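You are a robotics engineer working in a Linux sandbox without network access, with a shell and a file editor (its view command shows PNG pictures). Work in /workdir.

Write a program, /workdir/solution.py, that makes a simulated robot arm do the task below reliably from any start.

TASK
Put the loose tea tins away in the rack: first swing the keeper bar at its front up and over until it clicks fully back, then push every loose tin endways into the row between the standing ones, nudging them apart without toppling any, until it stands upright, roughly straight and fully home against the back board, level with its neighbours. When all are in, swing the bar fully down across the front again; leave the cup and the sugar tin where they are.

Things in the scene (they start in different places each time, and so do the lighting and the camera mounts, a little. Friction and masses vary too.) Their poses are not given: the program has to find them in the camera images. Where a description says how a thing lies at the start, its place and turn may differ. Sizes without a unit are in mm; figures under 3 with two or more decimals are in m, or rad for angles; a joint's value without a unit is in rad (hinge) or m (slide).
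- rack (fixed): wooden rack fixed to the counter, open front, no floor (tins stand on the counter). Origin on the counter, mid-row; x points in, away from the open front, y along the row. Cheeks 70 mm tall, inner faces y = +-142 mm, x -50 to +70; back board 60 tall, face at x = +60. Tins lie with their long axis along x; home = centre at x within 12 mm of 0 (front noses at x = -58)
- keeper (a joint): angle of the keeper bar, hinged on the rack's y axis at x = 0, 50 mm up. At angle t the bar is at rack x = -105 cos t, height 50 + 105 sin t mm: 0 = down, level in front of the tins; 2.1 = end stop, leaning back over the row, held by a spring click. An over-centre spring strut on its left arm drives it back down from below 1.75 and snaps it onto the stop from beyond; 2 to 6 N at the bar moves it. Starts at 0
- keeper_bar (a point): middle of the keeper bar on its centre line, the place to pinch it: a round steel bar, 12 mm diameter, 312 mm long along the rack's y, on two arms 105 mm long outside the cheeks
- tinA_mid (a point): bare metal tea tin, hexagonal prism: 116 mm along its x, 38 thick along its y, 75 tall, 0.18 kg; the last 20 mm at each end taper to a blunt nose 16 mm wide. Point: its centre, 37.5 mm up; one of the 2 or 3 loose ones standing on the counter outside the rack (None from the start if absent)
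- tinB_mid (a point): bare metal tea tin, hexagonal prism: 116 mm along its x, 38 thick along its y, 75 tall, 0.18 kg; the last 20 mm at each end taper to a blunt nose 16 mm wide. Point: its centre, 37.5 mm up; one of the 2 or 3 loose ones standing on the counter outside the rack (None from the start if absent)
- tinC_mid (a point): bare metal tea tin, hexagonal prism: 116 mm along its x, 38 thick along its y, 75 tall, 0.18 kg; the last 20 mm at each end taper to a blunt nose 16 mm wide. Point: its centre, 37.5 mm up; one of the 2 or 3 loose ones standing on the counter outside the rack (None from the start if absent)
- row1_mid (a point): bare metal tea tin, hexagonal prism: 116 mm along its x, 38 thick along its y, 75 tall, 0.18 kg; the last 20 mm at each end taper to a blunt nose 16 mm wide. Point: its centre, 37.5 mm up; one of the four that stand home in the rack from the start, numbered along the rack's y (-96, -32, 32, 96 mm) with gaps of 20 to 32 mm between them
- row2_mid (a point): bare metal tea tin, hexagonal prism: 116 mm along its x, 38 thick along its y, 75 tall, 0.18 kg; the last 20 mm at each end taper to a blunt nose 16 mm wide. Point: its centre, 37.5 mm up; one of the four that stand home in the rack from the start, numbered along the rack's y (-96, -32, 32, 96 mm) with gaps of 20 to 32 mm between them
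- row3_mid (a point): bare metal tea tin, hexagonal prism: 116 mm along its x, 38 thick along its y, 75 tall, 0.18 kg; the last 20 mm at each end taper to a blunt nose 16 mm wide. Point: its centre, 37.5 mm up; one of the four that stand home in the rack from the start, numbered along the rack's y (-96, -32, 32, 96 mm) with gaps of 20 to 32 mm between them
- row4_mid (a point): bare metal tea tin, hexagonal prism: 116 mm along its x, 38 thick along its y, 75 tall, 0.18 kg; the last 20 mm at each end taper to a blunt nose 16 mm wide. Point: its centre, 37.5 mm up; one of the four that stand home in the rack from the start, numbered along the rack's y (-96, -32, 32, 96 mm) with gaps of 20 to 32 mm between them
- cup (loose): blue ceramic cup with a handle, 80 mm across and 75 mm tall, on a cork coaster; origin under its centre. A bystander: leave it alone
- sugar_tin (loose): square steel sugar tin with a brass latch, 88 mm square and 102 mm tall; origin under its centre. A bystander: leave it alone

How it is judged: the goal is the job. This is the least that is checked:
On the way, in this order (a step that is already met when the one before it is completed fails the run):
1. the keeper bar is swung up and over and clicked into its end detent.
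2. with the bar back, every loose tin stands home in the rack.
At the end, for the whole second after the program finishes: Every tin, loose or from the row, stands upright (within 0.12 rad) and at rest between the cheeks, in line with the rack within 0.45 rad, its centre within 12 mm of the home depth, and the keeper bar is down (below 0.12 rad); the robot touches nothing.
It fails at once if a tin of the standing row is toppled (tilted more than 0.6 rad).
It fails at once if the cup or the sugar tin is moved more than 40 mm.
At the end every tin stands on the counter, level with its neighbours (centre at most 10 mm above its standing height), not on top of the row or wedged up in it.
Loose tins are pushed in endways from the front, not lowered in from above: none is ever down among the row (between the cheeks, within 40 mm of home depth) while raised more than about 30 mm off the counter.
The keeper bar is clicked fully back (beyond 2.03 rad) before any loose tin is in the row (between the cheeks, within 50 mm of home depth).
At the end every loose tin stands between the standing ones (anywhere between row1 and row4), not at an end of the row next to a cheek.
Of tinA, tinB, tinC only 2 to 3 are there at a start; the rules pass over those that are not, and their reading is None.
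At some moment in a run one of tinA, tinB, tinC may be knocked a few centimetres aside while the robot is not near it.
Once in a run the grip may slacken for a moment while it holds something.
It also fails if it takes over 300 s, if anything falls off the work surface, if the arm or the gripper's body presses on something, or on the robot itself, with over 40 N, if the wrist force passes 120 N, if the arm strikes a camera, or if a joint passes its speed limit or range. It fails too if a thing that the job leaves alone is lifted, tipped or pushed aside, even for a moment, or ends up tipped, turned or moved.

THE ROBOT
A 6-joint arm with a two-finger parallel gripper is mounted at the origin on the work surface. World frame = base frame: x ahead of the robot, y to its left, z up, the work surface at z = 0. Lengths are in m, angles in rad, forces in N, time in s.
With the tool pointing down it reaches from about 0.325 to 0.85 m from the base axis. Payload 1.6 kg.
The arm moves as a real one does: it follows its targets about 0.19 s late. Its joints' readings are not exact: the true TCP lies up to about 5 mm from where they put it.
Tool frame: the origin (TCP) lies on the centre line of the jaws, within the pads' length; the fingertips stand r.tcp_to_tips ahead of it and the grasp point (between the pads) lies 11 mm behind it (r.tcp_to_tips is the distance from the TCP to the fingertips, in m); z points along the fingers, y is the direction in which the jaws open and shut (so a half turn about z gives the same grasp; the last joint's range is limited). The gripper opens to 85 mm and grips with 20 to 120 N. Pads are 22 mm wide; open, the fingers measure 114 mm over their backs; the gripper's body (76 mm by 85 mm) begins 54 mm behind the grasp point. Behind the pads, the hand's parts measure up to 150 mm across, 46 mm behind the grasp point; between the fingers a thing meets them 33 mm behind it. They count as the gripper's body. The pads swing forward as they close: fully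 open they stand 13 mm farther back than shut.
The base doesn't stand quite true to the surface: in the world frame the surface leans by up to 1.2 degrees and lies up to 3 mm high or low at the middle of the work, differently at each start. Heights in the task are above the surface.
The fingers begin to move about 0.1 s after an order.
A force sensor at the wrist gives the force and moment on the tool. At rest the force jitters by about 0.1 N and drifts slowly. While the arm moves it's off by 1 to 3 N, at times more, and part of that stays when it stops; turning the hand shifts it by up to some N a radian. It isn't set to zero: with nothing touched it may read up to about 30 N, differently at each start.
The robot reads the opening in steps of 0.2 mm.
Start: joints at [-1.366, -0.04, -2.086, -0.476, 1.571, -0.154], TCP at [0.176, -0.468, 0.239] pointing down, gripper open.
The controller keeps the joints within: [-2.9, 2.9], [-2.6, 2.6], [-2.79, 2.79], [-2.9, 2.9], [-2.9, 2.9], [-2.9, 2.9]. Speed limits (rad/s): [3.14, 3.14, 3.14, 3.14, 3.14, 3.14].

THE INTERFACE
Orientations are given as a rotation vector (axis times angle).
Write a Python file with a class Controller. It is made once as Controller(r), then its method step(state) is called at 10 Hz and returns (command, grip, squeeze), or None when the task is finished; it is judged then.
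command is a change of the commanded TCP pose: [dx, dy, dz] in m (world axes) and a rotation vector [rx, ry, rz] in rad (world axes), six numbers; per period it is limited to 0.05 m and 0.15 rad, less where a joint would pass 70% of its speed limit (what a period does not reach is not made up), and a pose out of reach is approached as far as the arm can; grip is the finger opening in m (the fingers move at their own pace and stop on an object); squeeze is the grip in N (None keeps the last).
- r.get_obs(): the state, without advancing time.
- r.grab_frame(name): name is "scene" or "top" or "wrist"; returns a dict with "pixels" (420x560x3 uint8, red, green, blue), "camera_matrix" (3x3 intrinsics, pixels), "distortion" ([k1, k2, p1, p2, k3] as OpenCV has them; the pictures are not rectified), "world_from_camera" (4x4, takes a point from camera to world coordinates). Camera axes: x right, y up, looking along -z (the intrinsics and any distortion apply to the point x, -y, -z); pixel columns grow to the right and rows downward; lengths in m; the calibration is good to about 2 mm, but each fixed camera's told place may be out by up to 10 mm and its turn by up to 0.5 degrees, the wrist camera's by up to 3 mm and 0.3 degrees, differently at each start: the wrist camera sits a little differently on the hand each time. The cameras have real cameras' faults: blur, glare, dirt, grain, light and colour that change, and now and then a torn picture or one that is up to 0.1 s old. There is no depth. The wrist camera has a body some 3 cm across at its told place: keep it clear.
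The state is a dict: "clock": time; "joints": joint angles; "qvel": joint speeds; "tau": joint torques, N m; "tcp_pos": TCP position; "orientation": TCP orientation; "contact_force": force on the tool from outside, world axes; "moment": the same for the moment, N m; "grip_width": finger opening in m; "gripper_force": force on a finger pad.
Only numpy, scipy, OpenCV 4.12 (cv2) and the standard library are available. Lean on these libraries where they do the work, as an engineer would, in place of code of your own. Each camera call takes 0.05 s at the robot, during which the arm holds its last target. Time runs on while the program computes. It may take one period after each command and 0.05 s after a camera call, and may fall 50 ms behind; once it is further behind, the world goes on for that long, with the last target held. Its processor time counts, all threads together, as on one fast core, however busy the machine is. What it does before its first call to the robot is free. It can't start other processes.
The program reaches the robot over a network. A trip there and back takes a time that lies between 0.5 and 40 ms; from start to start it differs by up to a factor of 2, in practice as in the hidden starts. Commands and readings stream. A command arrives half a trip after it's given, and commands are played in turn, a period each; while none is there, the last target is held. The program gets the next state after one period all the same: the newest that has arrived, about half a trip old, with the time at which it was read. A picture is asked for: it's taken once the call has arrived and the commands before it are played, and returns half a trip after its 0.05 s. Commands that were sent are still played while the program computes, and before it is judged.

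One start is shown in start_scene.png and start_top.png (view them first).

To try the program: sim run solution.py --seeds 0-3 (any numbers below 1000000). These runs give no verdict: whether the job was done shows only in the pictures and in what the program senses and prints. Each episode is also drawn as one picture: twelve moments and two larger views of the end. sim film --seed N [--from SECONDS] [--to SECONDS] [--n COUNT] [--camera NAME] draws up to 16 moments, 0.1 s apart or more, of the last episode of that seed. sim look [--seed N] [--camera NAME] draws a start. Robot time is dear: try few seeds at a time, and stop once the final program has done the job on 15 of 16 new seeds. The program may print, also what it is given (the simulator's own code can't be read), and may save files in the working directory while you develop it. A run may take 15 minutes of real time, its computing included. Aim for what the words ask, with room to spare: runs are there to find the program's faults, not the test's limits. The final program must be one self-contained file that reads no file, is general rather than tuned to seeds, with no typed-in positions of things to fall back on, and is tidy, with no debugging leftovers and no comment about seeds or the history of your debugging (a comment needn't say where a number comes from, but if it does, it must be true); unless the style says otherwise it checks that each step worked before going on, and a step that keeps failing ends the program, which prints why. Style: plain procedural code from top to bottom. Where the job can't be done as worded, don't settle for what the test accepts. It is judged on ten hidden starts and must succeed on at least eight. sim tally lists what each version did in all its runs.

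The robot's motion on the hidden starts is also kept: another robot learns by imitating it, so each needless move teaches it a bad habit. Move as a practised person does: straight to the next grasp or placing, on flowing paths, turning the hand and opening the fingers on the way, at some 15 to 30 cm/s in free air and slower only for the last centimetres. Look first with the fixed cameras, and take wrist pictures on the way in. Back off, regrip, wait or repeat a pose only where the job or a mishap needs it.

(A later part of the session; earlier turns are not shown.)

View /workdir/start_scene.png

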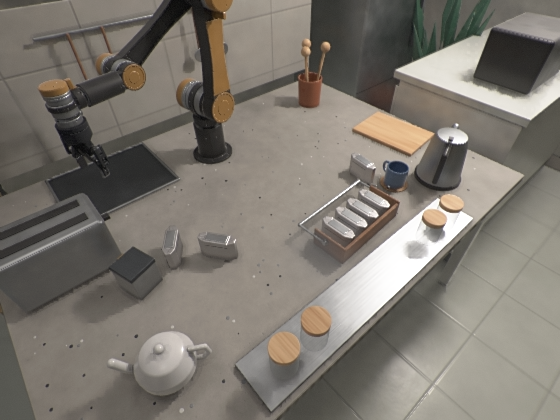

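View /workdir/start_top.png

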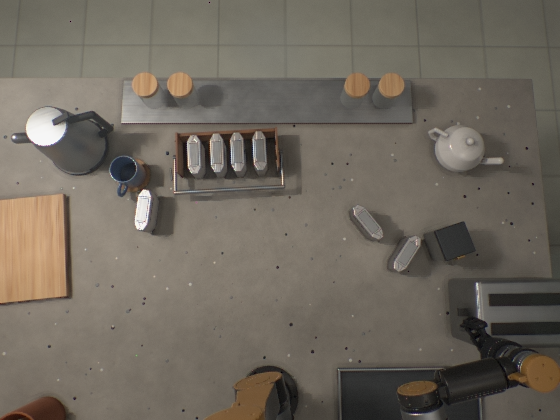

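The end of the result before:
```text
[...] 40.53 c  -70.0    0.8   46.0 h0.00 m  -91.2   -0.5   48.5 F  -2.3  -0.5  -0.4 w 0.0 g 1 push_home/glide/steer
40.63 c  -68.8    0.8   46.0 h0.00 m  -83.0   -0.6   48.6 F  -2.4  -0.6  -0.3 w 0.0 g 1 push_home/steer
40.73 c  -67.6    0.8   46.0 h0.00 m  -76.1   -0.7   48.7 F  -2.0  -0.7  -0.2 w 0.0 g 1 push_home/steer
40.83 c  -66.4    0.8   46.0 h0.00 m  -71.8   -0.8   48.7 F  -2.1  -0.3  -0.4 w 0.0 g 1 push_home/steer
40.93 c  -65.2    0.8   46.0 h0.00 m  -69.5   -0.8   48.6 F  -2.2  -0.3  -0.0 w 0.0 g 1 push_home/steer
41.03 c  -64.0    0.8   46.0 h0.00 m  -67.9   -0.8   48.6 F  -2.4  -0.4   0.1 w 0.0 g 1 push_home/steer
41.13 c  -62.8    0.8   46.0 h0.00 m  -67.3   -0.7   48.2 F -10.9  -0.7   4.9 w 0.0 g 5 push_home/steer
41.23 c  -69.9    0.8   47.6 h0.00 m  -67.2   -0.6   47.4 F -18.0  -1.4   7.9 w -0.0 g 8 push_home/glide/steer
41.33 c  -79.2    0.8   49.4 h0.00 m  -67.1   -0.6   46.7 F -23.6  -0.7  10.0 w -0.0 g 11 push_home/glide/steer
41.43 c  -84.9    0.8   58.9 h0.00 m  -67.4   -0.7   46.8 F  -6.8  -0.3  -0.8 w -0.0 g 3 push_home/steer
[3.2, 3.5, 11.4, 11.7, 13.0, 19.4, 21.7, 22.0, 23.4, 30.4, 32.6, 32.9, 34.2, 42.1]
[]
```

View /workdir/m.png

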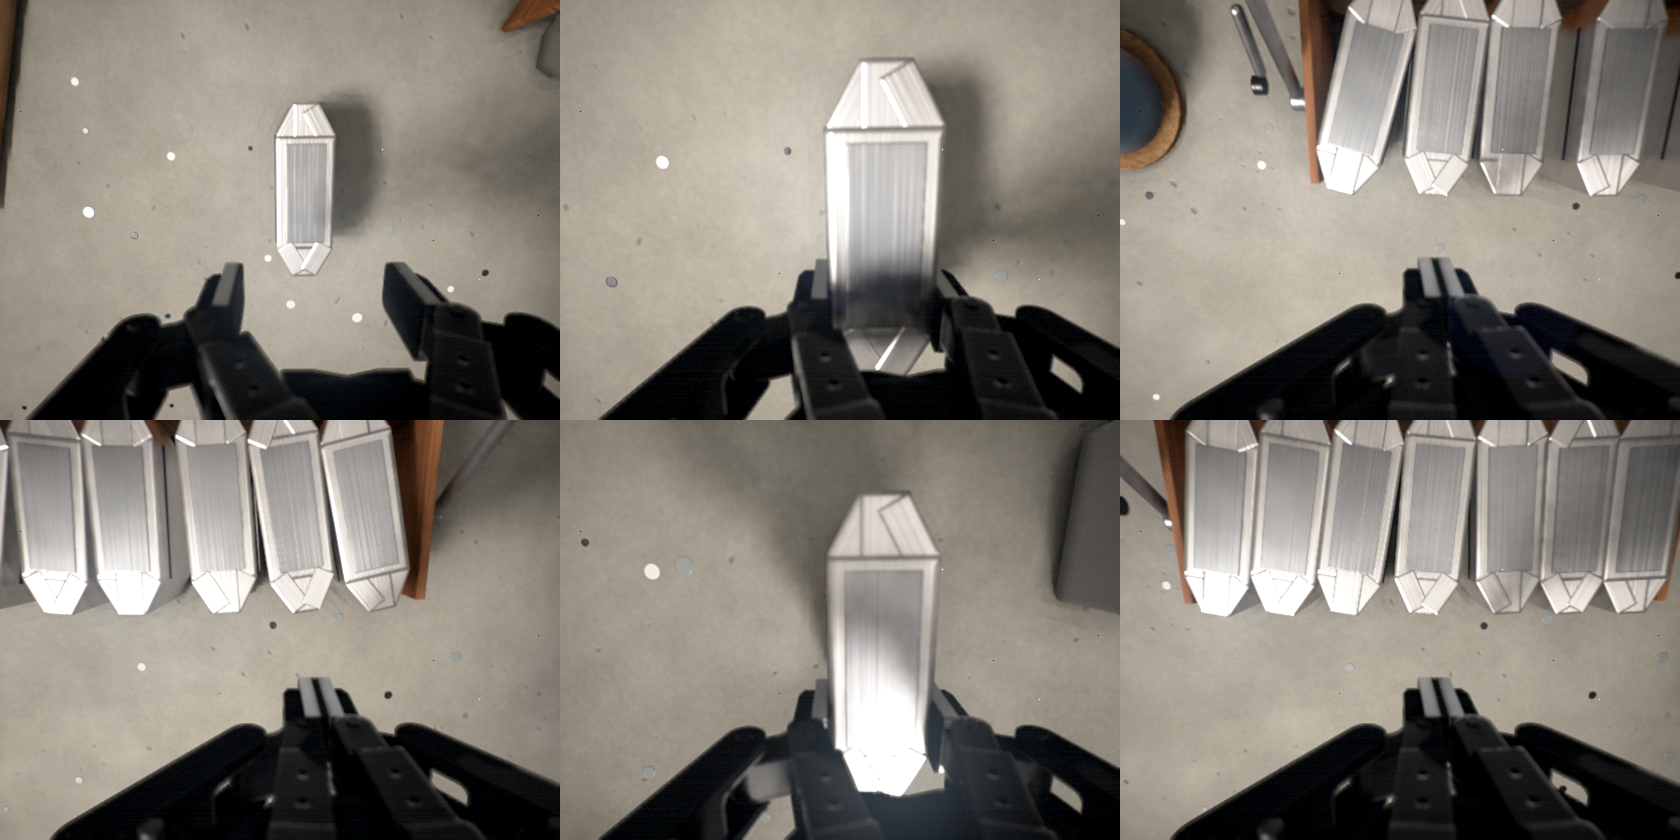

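```bash
cd /workdir/dev; python3 - <<'E'
s=open('main.py').read()
def between(a,b,new):
    global s
    i=s.index(a);j=s.index(b,i);s=s[:i]+new+s[j:]
between('def update_loose','def inside_rack','''def update_loose(arm, world, held=None):
    """Follow loose tins that have been knocked aside; one hidden by the arm keeps its pose."""
    frame = picture(arm, "top")
    shift = np.r_[world.rack[:3] - world.rack_from_top[:3], 0]
    seen = [tin + shift for tin in scan_for_tins(frame) if not inside_rack(world, tin + shift)]
    seen = [tin for tin in seen if held is None or np.linalg.norm(tin[:2] - held[:2]) > 0.03]
    pairs = sorted((np.linalg.norm(new[:2] - old[:2]), i, j)
                   for i, old in enumerate(world.loose) for j, new in enumerate(seen))
    old_left, new_left = set(range(len(world.loose))), set(range(len(seen)))
    for distance, i, j in pairs:
        if distance < 0.10 and i in old_left and j in new_left:
            if distance > 0.012: print('KNOCK', distance)  #DBG
            world.loose[i] = seen[j]
            old_left.remove(i)
            new_left.remove(j)
    unclaimed = len(world.gaps) - len(world.loose) - (held is not None)
    world.loose += [seen[j] for j in sorted(new_left) if likeness(frame, seen[j] - shift) > 0.6][:unclaimed]
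    print('loose', len(world.loose), 'hidden', old_left, 'new', new_left)  #DBG


''')
s=s.replace("def scan_for_tins(frame, level):","def scan_for_tins(frame):").replace("[0.53, 0, level, 0]","[0.53, 0, 0, 0]").replace("scan_for_tins(top, 0.0)","scan_for_tins(top)")
between('def update_row','# ------','''def update_row(arm, world):
    """Measure those tins of the row that the wrist camera sees; returns their indices."""
    frame = picture(arm, "wrist")
    lids = {}
    for i, tin in enumerate(world.row):
        expected = in_rack(world, np.array([-0.010, tin[1], 0, 0]))
        corners = project(frame, to_world(expected, at_height(TIN[2:6], TIN_HEIGHT)))
        if sample(frame["clear"], corners[None]).min() > 0:
            lid = find_lids(frame, expected, (0.022, 0.016), np.arange(-7, 8) * 0.05, 0.002)[0]
            if lid[4] > 0.3:
                lids[i] = lid
    measured = []
    if lids:
        level = np.median([fit_tin(frame, lid, 0.006)[0][2] for lid in lids.values()])
        lens = frame["world_from_camera"][:3, 3] - [0, 0, TIN_HEIGHT]
        for i, lid in lids.items():
            lid[:3] = lens + (lid[:3] - lens) * (level - lens[2]) / (lid[2] - lens[2])
            pose, share = fit_tin(frame, lid, 0, (4, 2, 2))
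            print('  row', i, np.round(to_local(world.rack, pose) * 1e3, 1), round(pose[3] - world.rack[3], 3), round(lid[4], 2), round(share, 2))  #DBG
            if share > 0.45:
                world.row[i] = np.r_[to_local(world.rack, pose)[:2], 0, pose[3] - world.rack[3]]
                measured.append(i)
    return measured


''')
s=s.replace("def fit_tin(frame, pose, height_spread):","def fit_tin(frame, pose, height_spread, reaches=(6, 3, 2)):").replace('''[0.005, 0.005, height_spread, 0.1],
                              (6, 3, 2) if height_spread else (2, 1.5))''','''[0.005, 0.005, height_spread, 0.1], reaches)''').replace("fit_tin(frame, lid, 0)[0]","fit_tin(frame, lid, 0, (2, 1.5))[0]").replace("spread, reaches=(6, 3, 2)):\n    \"\"\"Move","spread, reaches):\n    \"\"\"Move")
between('def plan_slot','    """Where a tin goes','def plan_slot(world, tin, count_to_come):\n')
s=s.replace("[:len(world.loose) - 1]","[:count_to_come]")
between('LINE_UP_X = ','# ------','''def grasp_room(hand, low_map, high_map):
    return min(clearance(low_map, hand, OPEN_FINGERS), clearance(high_map, hand, WIDE_HAND) + 0.008)


def choose_tin(arm, world):
    """The index of the tin to fetch next, and its pose with x along the end that will lead."""
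    options = []
    for i, tin in enumerate(world.loose):
        low_map, high_map, _ = obstacle_maps(world, world.loose[:i] + world.loose[i + 1:])
        entry = plan_slot(world, tin, len(world.loose) - 1)[2]
        end = hand_for_tin(world, LINE_UP_X, entry, 0, [GRIP_BACK, 0, -GRIP_Z])
        blocked = clearance(low_map, end, HELD_TIN) < 0.006
        bearing = np.arctan2(tin[1], tin[0])
        for flip in (0, np.pi):
            pose = np.r_[tin[:3], bearing + wrap(tin[3] + flip - bearing)]
            hand = hand_over(pose, -GRIP_BACK, GRIP_Z)
            if abs(pose[3] - bearing) > WRIST_TURN:
                continue
            carry = plan_carry(hand, end, low_map, high_map)
            cost = (distance_to(arm.pose, hand) + 60 * max(0.014 - grasp_room(hand, low_map, high_map), 0)
                    + (carry[0] if carry else 1.0 + distance_to(hand, end)) + 5 * blocked)
            print('   option', i, pose, 'room %.3f' % grasp_room(hand, low_map, high_map), carry and round(carry[0], 2), round(cost, 2))  #DBG
            options.append((cost, i, pose))
    return min(options, key=lambda option: option[0])[1:]


def way_along(path):
    return np.r_[0, np.cumsum(np.linalg.norm(np.diff(path, axis=0) * METRIC, axis=1))]


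def rounded(path):
    """The path in even steps, with its corners rounded."""
    way = way_along(path)
    even = np.linspace(0, way[-1], int(way[-1] / 0.003) + 2)
    path = np.stack([np.interp(even, way, column) for column in path.T], 1)
    padded = np.pad(path, ((16, 16), (0, 0)), "reflect", reflect_type="odd")
    return ndimage.gaussian_filter1d(padded, 3, axis=0)[16:-16]


def way_to_row(world, start, end):
    """A held tin's way to the line-up: just above the counter where there is room, else over the things."""
    low_map, high_map, keeper_map = obstacle_maps(world, world.loose)
    if distance_to(start, end) < 0.06:
        return np.array([start, end])
    carry = plan_carry(start, end, low_map, high_map)
    if carry:
        path = carry[1]
        way = way_along(path)
        path[:, 2] += np.interp(way, [0, 0.008, way[-1] / 2, way[-1]], [0, 0.008, 0.008, 0])
        return path
    carry = plan_carry(start, end, keeper_map, distance_map([]))
    lift = [0, 0, 0.125 if carry else 0.170, 0]
    print('HIGH carry', bool(carry))  #DBG
    return np.vstack([start, (carry[1] if carry else np.array([start, end])) + lift, end])


''')
between('def distance_to','def glide','')
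s=s.replace("def at_height","def distance_to(pose, goal):\n    return np.linalg.norm((goal - pose) * METRIC)\n\n\ndef at_height")
s=s.replace("FINGER_ROW, PALM","""LINE_UP_X = -2 * TIN_HALF - 0.018       # a tin's centre, with its nose just short of the row
RELEASE_X = -0.051                      # a tin's centre, with the fingers just short of the row
WRIST_TURN = 2.7                        # largest heading away from the arm's own bearing
FINGER_ROW, PALM""")
between('def pinch','def let_go','''def pinch(arm, width, squeeze):
    """Close the fingers; returns whether they met something of about that width."""
    arm.grip, arm.squeeze = 0.0, squeeze
    for _ in range(12):
        yield from wait(arm, 1)
        now = arm.state["grip_width"]
        if arm.state["gripper_force"] > 0.4 * squeeze and now < width + 0.010 or now < width - 0.005:
            break
    return holding(arm, width)


def holding(arm, width):
    return width - 0.005 < arm.state["grip_width"] < width + 0.010


''')
between('def hand_at_bar','class Controller','''def hand_at_bar(rack, angle, above=0.0):
    z = HINGE_Z + BAR_ARM * np.sin(angle) - PAD_CENTRE + above
    return hand_over(rack, -BAR_ARM * np.cos(angle), z, -np.pi / 2)


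def swing_bar(arm, world, start, stop):
    """From just above, pinch the bar, swing it and let go. Returns the angle to which it was held, or None."""
    reached = None
    if (yield from descend(arm, hand_at_bar(world.rack, start))) and (yield from pinch(arm, BAR_WIDTH, BAR_SQUEEZE)):
        rack = world.rack.copy()
        angle, speed, settled = start, 0.0, 0
        for _ in range(100):
            if not holding(arm, BAR_WIDTH):
                print('BAR LOST')  #DBG
                break
            x, _, z = to_local(rack, arm.state["tcp_pos"])
            reached = np.arctan2(z + PAD_CENTRE - HINGE_Z, -x)
            # Give way along the bar's arms, and go slower the more they are strained.
            outward = np.array([-np.cos(reached), 0, np.sin(reached)])
            strain = force(arm, world) @ outward
            rack[:3] = to_world(rack, outward * strain * GIVE)
            left = abs(stop - angle) * BAR_ARM
            limit = np.interp(angle, [0.8, 1.2], [0.08, MEDIUM]) * np.clip(1.5 - abs(strain) / 28, 0, 1)
            speed = min(speed + 0.025, limit, stopping_speed(left))
            angle += np.sign(stop - start) * speed * PERIOD / BAR_ARM
            yield from command(arm, hand_at_bar(rack, angle))
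            settled += left < 1e-4
            if settled > 1:
                break
        print('give', to_local(world.rack, rack))  #DBG
    yield from let_go(arm, BAR_OPENING, 0.020)
    print('swing reached', reached)  #DBG
    return reached


def move_keeper(arm, world, start, stop):
    """Swing the bar from one of its ends to the other, starting from just above it."""
    for _ in range(4):
        reached = yield from swing_bar(arm, world, start, np.clip(stop, 0.01, BAR_STOP - 0.01))
        if reached is not None and abs(reached - stop) < 0.2:
            return
        # Let go of, the bar springs to the end on its side of the dead centre.
        start = BAR_STOP - start if reached is None else BAR_STOP * (reached > BAR_DEAD_CENTRE)
        print("The keeper bar was missed or slipped; taking it again.")
        yield from rise(arm, world, 0.01)
        yield from glide(arm, hand_over(world.rack, -BAR_ARM * np.cos(start), TRAVEL_Z, -np.pi / 2), FAST, 0.008)
    raise Failure("the keeper bar cannot be swung " + ("back" if stop else "down"))


def open_keeper(arm, world):
    arm.grip = BAR_OPENING
    rack = yield from come_down(arm, world.rack, lambda rack, z: hand_over(rack, -BAR_ARM, z, -np.pi / 2),
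                                lambda rack, _: look_at_row(arm, world, rack))
    if rack is None:
        raise Failure("the wrist camera does not find the row")
    adopt_rack(world, rack)
    yield from move_keeper(arm, world, 0.0, BAR_STOP)


def close_keeper(arm, world):
    arm.grip = BAR_OPENING
    yield from glide(arm, hand_at_bar(world.rack, BAR_STOP, 0.045), FAST, 0.008)
    yield from move_keeper(arm, world, BAR_STOP, 0.0)
    yield from glide(arm, hand_at_bar(world.rack, 0.0, 0.07), FAST)


def fetch(arm, world, pose):
    """Grip a loose tin by its rear; returns where its base sits in the hand's frame, or None."""
    low_map, high_map, _ = obstacle_maps(world, world.loose)
    room = grasp_room(hand_over(pose, -GRIP_BACK, 0), low_map, high_map)
    arm.grip = TIN_OPENING if room > 0.010 else TIN_OPENING - 0.010
    seen = yield from come_down(arm, pose, lambda tin, z: hand_over(tin, -GRIP_BACK, z),
                                lambda tin, misses: look_at_tin(arm, tin, 0.07 if misses else 0.03))
    if seen is None:
        print("No tin where one was expected.")
        world.missing += 1
        return None
    hand = hand_over(seen, -GRIP_BACK, GRIP_Z)
    cramped = distance_to(seen, pose) > 0.02 and grasp_room(hand, low_map, high_map) < min(room, 0.008)
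    if not cramped and (yield from descend(arm, hand)):
        arm.grip, arm.squeeze = 0.0, TIN_SQUEEZE
        yield from wait(arm, 1)
        update_loose(arm, world, seen)
        if (yield from pinch(arm, TIN_WIDTH, TIN_SQUEEZE)):
            return look_in_hand(arm, seen[2] - arm.pose[2])[0]
        yield from let_go(arm, TIN_OPENING, 0.045)
    print("The tin could not be gripped.")
    world.loose.append(seen)
    return None


def look_in_hand(arm, depth):
    """Where the held tin's base, about `depth` from the TCP, sits in the resting hand's frame; and how sure that is."""
    hand = measured_pose(arm)
    pose, share = fit_tin(picture(arm, "wrist"), hand_over(arm.pose, GRIP_BACK, depth), 0, (12, 6, 3, 2))
    hold = np.r_[to_local(hand, pose)[:2], depth] if share > 0.5 else np.array([GRIP_BACK, 0, depth])
    print('hold', hold, pose[3] - hand[3], share)  #DBG
    return hold, share


def carry_in(arm, world, hold, entry, final):
    """Carry the held tin to the row and slide it in as far as the fingers can go; returns whether it got there."""
    line_up = hand_for_tin(world, LINE_UP_X, entry, 0.006, hold)
    inward = [hand_for_tin(world, *place, hold)
              for place in ((-0.105, entry, 0.005), (-0.070, final, 0.003), (RELEASE_X, final, 0.003))]
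    path = rounded(np.vstack([way_to_row(world, arm.pose, line_up), inward]))
    to_go = way_along(path[::-1])[::-1]
    give = np.zeros(3)
    for pose in timed(path, np.interp(to_go, [0.07, 0.13], [SLOW, 0.25])):
        yield from command(arm, np.r_[pose[:3] + turn3(give, world.rack[3]), pose[3]])
        felt = force(arm, world)
        if not holding(arm, TIN_WIDTH) or arm.state["gripper_force"] < 0.5 * TIN_SQUEEZE:
            print('SLACK', arm.state["grip_width"], arm.state["gripper_force"])  #DBG
            yield from wait(arm, 12)  #DBG
            look_in_hand(arm, hold[2])  #DBG
        if np.linalg.norm(felt[:2]) > 30:
            raise Failure("blocked")
        give[1:] += 2 * GIVE * (felt - np.clip(felt, -6, 6))[1:]
    yield from wait(arm, 1)
    return True


def turn3(v, a):
    return np.r_[turn(v[:2], a), v[2]]


def push_home(arm, world, x, y):
    """Shut the fingers behind the tin at (x, y), push it to the back board and rise; returns whether it got there."""
    def place(forward, z=PUSH_Z):
        return in_rack(world, np.array([forward, y, z, 0]))

    behind = place(x - TIN_HALF - PAD_HALF - 0.010)
    yield from glide(arm, behind, MEDIUM, 0.006)
    arm.grip, arm.squeeze = 0.0, BAR_SQUEEZE
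    for _ in range(8):
        yield from steer(arm, behind, MEDIUM)
        if arm.state["grip_width"] < 0.030:
            break
    arm.force_zero = arm.state["contact_force"]
    home = BOARD_X - 2 * TIN_HALF - PAD_HALF
    for _ in range(60):
        near = to_local(world.rack, arm.pose)[0] > home - 0.0035
        yield from steer(arm, place(home + 0.007 if near else home - 0.003), 0.012 if near else 0.08)
        reached = to_local(world.rack, arm.state["tcp_pos"])[0]
        if force(arm, world)[0] < (-7 if reached > home - 0.005 else -25) or reached > home + 0.005:
            break
    print('push', to_local(world.rack, arm.state['tcp_pos']), force(arm, world))  #DBG
    back = min(reached, home) - 0.015
    yield from glide(arm, place(back, PUSH_Z + 0.004), MEDIUM, 0.008)
    while arm.state["tcp_pos"][2] < world.rack[2] + GATE_Z:
        yield from steer(arm, place(back, TRAVEL_Z), 0.2)
    return reached > home - 0.007


def do_job(arm):
    world = survey(arm)
    world.missing = 0
    arm.world = world  #DBG
    yield from open_keeper(arm, world)
    update_loose(arm, world)
    yield from rise(arm, world, 0.015)
    while world.loose:
        index, pose = choose_tin(arm, world)
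        del world.loose[index]
        hold = yield from fetch(arm, world, pose)
        if hold is None:
            raise Failure("no grip")
        gap, place, entry, final = plan_slot(world, pose, len(world.loose))
        print('slot', gap, place, entry, final)  #DBG
        yield from carry_in(arm, world, hold, entry, final)
        yield from let_go(arm, 0.048, 0.042)
        world.gaps.remove(gap)
        world.row.insert(place, np.array([0, final, 0, 0]))
        for i in range(place + 1, len(world.row)):
            world.row[i][1] = max(world.row[i][1], world.row[i - 1][1] + TIN_WIDTH)
        for i in range(place - 1, -1, -1):
            world.row[i][1] = min(world.row[i][1], world.row[i + 1][1] - TIN_WIDTH)
        yield from push_home(arm, world, RELEASE_X, final - hold[1])
        update_row(arm, world)
        update_loose(arm, world)
        yield from rise(arm, world, 0.02)
    yield from close_keeper(arm, world)


''')
s=s.replace("BAR_HALF, BAR_STOP = 0.105, 0.050, 0.156, 2.1","BAR_HALF = 0.105, 0.050, 0.156\nBAR_DEAD_CENTRE, BAR_STOP = 1.75, 2.1")
s=s.replace("TRAVEL_Z, GATE_Z,","GIVE = 0.9e-5                           # how far the hand yields per newton and period\nTRAVEL_Z, GATE_Z,",1)
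open('main.py','w').write(s)
E
cat > dry.py <<'E'
import main,time
from main import *
from c import load,ortho
main.print=lambda *a:None
ims=[]
for s in range(20):
    d=load(s);arm=SimpleNamespace(robot=SimpleNamespace(grab_frame=lambda n:d[n]))
    w=survey(arm);arm.pose=hand_at_bar(w.rack,2.1)
    im=ortho(d['top'],.075,.0025,(.8,.2),(.55,-.6)).copy()
    px=lambda P:np.int32(np.c_[(.55-P[:,1])/.0025,(.8-P[:,0])/.0025].round())
    for P in (w.cup,w.sugar): cv2.polylines(im,[px(P)],True,(255,255,0))
    k=0;info=[]
    while w.loose:
        t=time.process_time();i,p=choose_tin(arm,w);t=time.process_time()-t;del w.loose[i]
        g,pl,e,f=plan_slot(w,p,len(w.loose));h=hand_over(p,-GRIP_BACK,GRIP_Z);end=hand_for_tin(w,LINE_UP_X,e,0,[GRIP_BACK,0,-GRIP_Z])
        path=rounded(way_to_row(w,h,end));col=[(255,0,0),(0,255,0),(0,128,255)][k];k+=1
        info.append('room %.0f z %.2f turn %.1f e %.0f f %.0f cpu %.2f'%(1e3*grasp_room(h,*obstacle_maps(w,w.loose)[:2]),path[:,2].max(),end[3]-h[3],e*1e3,f*1e3,t))
        cv2.polylines(im,[px(path)],False,col,2 if path[:,2].max()>.1 else 1)
        for q in path[::25]: cv2.polylines(im,[px(turn(TIN+[GRIP_BACK,0],q[3])+q[:2])],True,col)
        w.gaps.remove(g);w.row.insert(pl,np.array([0,f,0,0]));arm.pose=end
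    print(s,info);ims.append(im)
cv2.imwrite('../m.png',np.vstack([np.hstack(ims[i:i+4]) for i in range(0,20,4)])[:,:,::-1])
E
python3 dry.py
```

View /workdir/m.png

```text
0 ['room 170 z 0.06 turn -0.5 e 70 f 76 cpu 0.02', 'room 118 z 0.06 turn 0.3 e -69 f -76 cpu 0.01', 'room 59 z 0.06 turn 1.3 e 0 f 0 cpu 0.01']
1 ['room 127 z 0.06 turn 1.0 e 65 f 65 cpu 0.01', 'room 82 z 0.06 turn 0.9 e -65 f -65 cpu 0.01']
2 ['room 78 z 0.06 turn 1.3 e -70 f -76 cpu 0.02', 'room 100 z 0.06 turn 0.0 e 71 f 76 cpu 0.02', 'room 119 z 0.06 turn -0.2 e 0 f 0 cpu 0.01']
3 ['room 112 z 0.06 turn 1.3 e -65 f -65 cpu 0.01', 'room 271 z 0.06 turn -1.0 e 65 f 65 cpu 0.01']
4 ['room 176 z 0.06 turn 0.6 e 65 f 65 cpu 0.02', 'room 30 z 0.06 turn -1.9 e -65 f -65 cpu 0.01']
5 ['room 42 z 0.06 turn 0.5 e 68 f 76 cpu 0.02', 'room 0 z 0.17 turn 1.6 e -71 f -76 cpu 0.01', 'room 106 z 0.06 turn 0.7 e 0 f 0 cpu 0.01']
6 ['room 124 z 0.06 turn 0.9 e -65 f -65 cpu 0.02', 'room 129 z 0.06 turn 1.6 e 65 f 65 cpu 0.01']
7 ['room 41 z 0.06 turn -0.5 e 71 f 76 cpu 0.02', 'room 125 z 0.06 turn -1.0 e -69 f -76 cpu 0.01', 'room 12 z 0.06 turn 0.5 e 0 f 0 cpu 0.01']
8 ['room 125 z 0.06 turn 1.0 e 71 f 76 cpu 0.02', 'room 26 z 0.06 turn 0.5 e -70 f -76 cpu 0.01', 'room 100 z 0.06 turn 0.0 e 0 f 0 cpu 0.01']
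9 ['room 70 z 0.06 turn 1.6 e -69 f -76 cpu 0.02', 'room 152 z 0.06 turn -0.5 e 70 f 76 cpu 0.01', 'room 113 z 0.06 turn -0.4 e 0 f 0 cpu 0.01']
10 ['room 93 z 0.06 turn 1.9 e -64 f -64 cpu 0.01', 'room 70 z 0.06 turn -0.5 e 64 f 64 cpu 0.01']
11 ['room 32 z 0.06 turn -0.4 e -63 f -63 cpu 0.01', 'room 65 z 0.06 turn -0.8 e 63 f 63 cpu 0.01']
12 ['room 86 z 0.06 turn 1.2 e -71 f -76 cpu 0.02', 'room 79 z 0.06 turn -0.1 e 72 f 76 cpu 0.02', 'room 100 z 0.06 turn -1.5 e 0 f 0 cpu 0.01']
13 ['room 26 z 0.06 turn 0.5 e -68 f -76 cpu 0.02', 'room 162 z 0.06 turn 0.9 e 67 f 76 cpu 0.02', 'room 46 z 0.06 turn 1.1 e 0 f 0 cpu 0.01']
14 ['room 31 z 0.06 turn 1.7 e -71 f -76 cpu 0.02', 'room 29 z 0.06 turn 0.4 e 70 f 76 cpu 0.01', 'room 182 z 0.06 turn 0.9 e 0 f 0 cpu 0.01']
15 ['room 91 z 0.06 turn 1.4 e -73 f -76 cpu 0.02', 'room 224 z 0.06 turn -1.1 e 68 f 76 cpu 0.01', 'room 8 z 0.06 turn 0.3 e 0 f 0 cpu 0.01']
16 ['room 144 z 0.06 turn 2.1 e -73 f -76 cpu 0.03', 'room 66 z 0.06 turn -0.5 e 69 f 76 cpu 0.02', 'room 169 z 0.06 turn 0.8 e 0 f 0 cpu 0.01']
17 ['room 272 z 0.06 turn 0.1 e 66 f 66 cpu 0.02', 'room 107 z 0.06 turn -0.7 e -66 f -66 cpu 0.01']
18 ['room 146 z 0.06 turn 2.0 e 71 f 76 cpu 0.02', 'room 149 z 0.06 turn -1.0 e -70 f -76 cpu 0.02', 'room 16 z 0.06 turn -1.3 e 0 f 0 cpu 0.01']
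19 ['room 61 z 0.06 turn 1.7 e -69 f -76 cpu 0.02', 'room 82 z 0.06 turn -1.5 e 69 f 76 cpu 0.01', 'room 56 z 0.06 turn 0.7 e 0 f 0 cpu 0.01']
```

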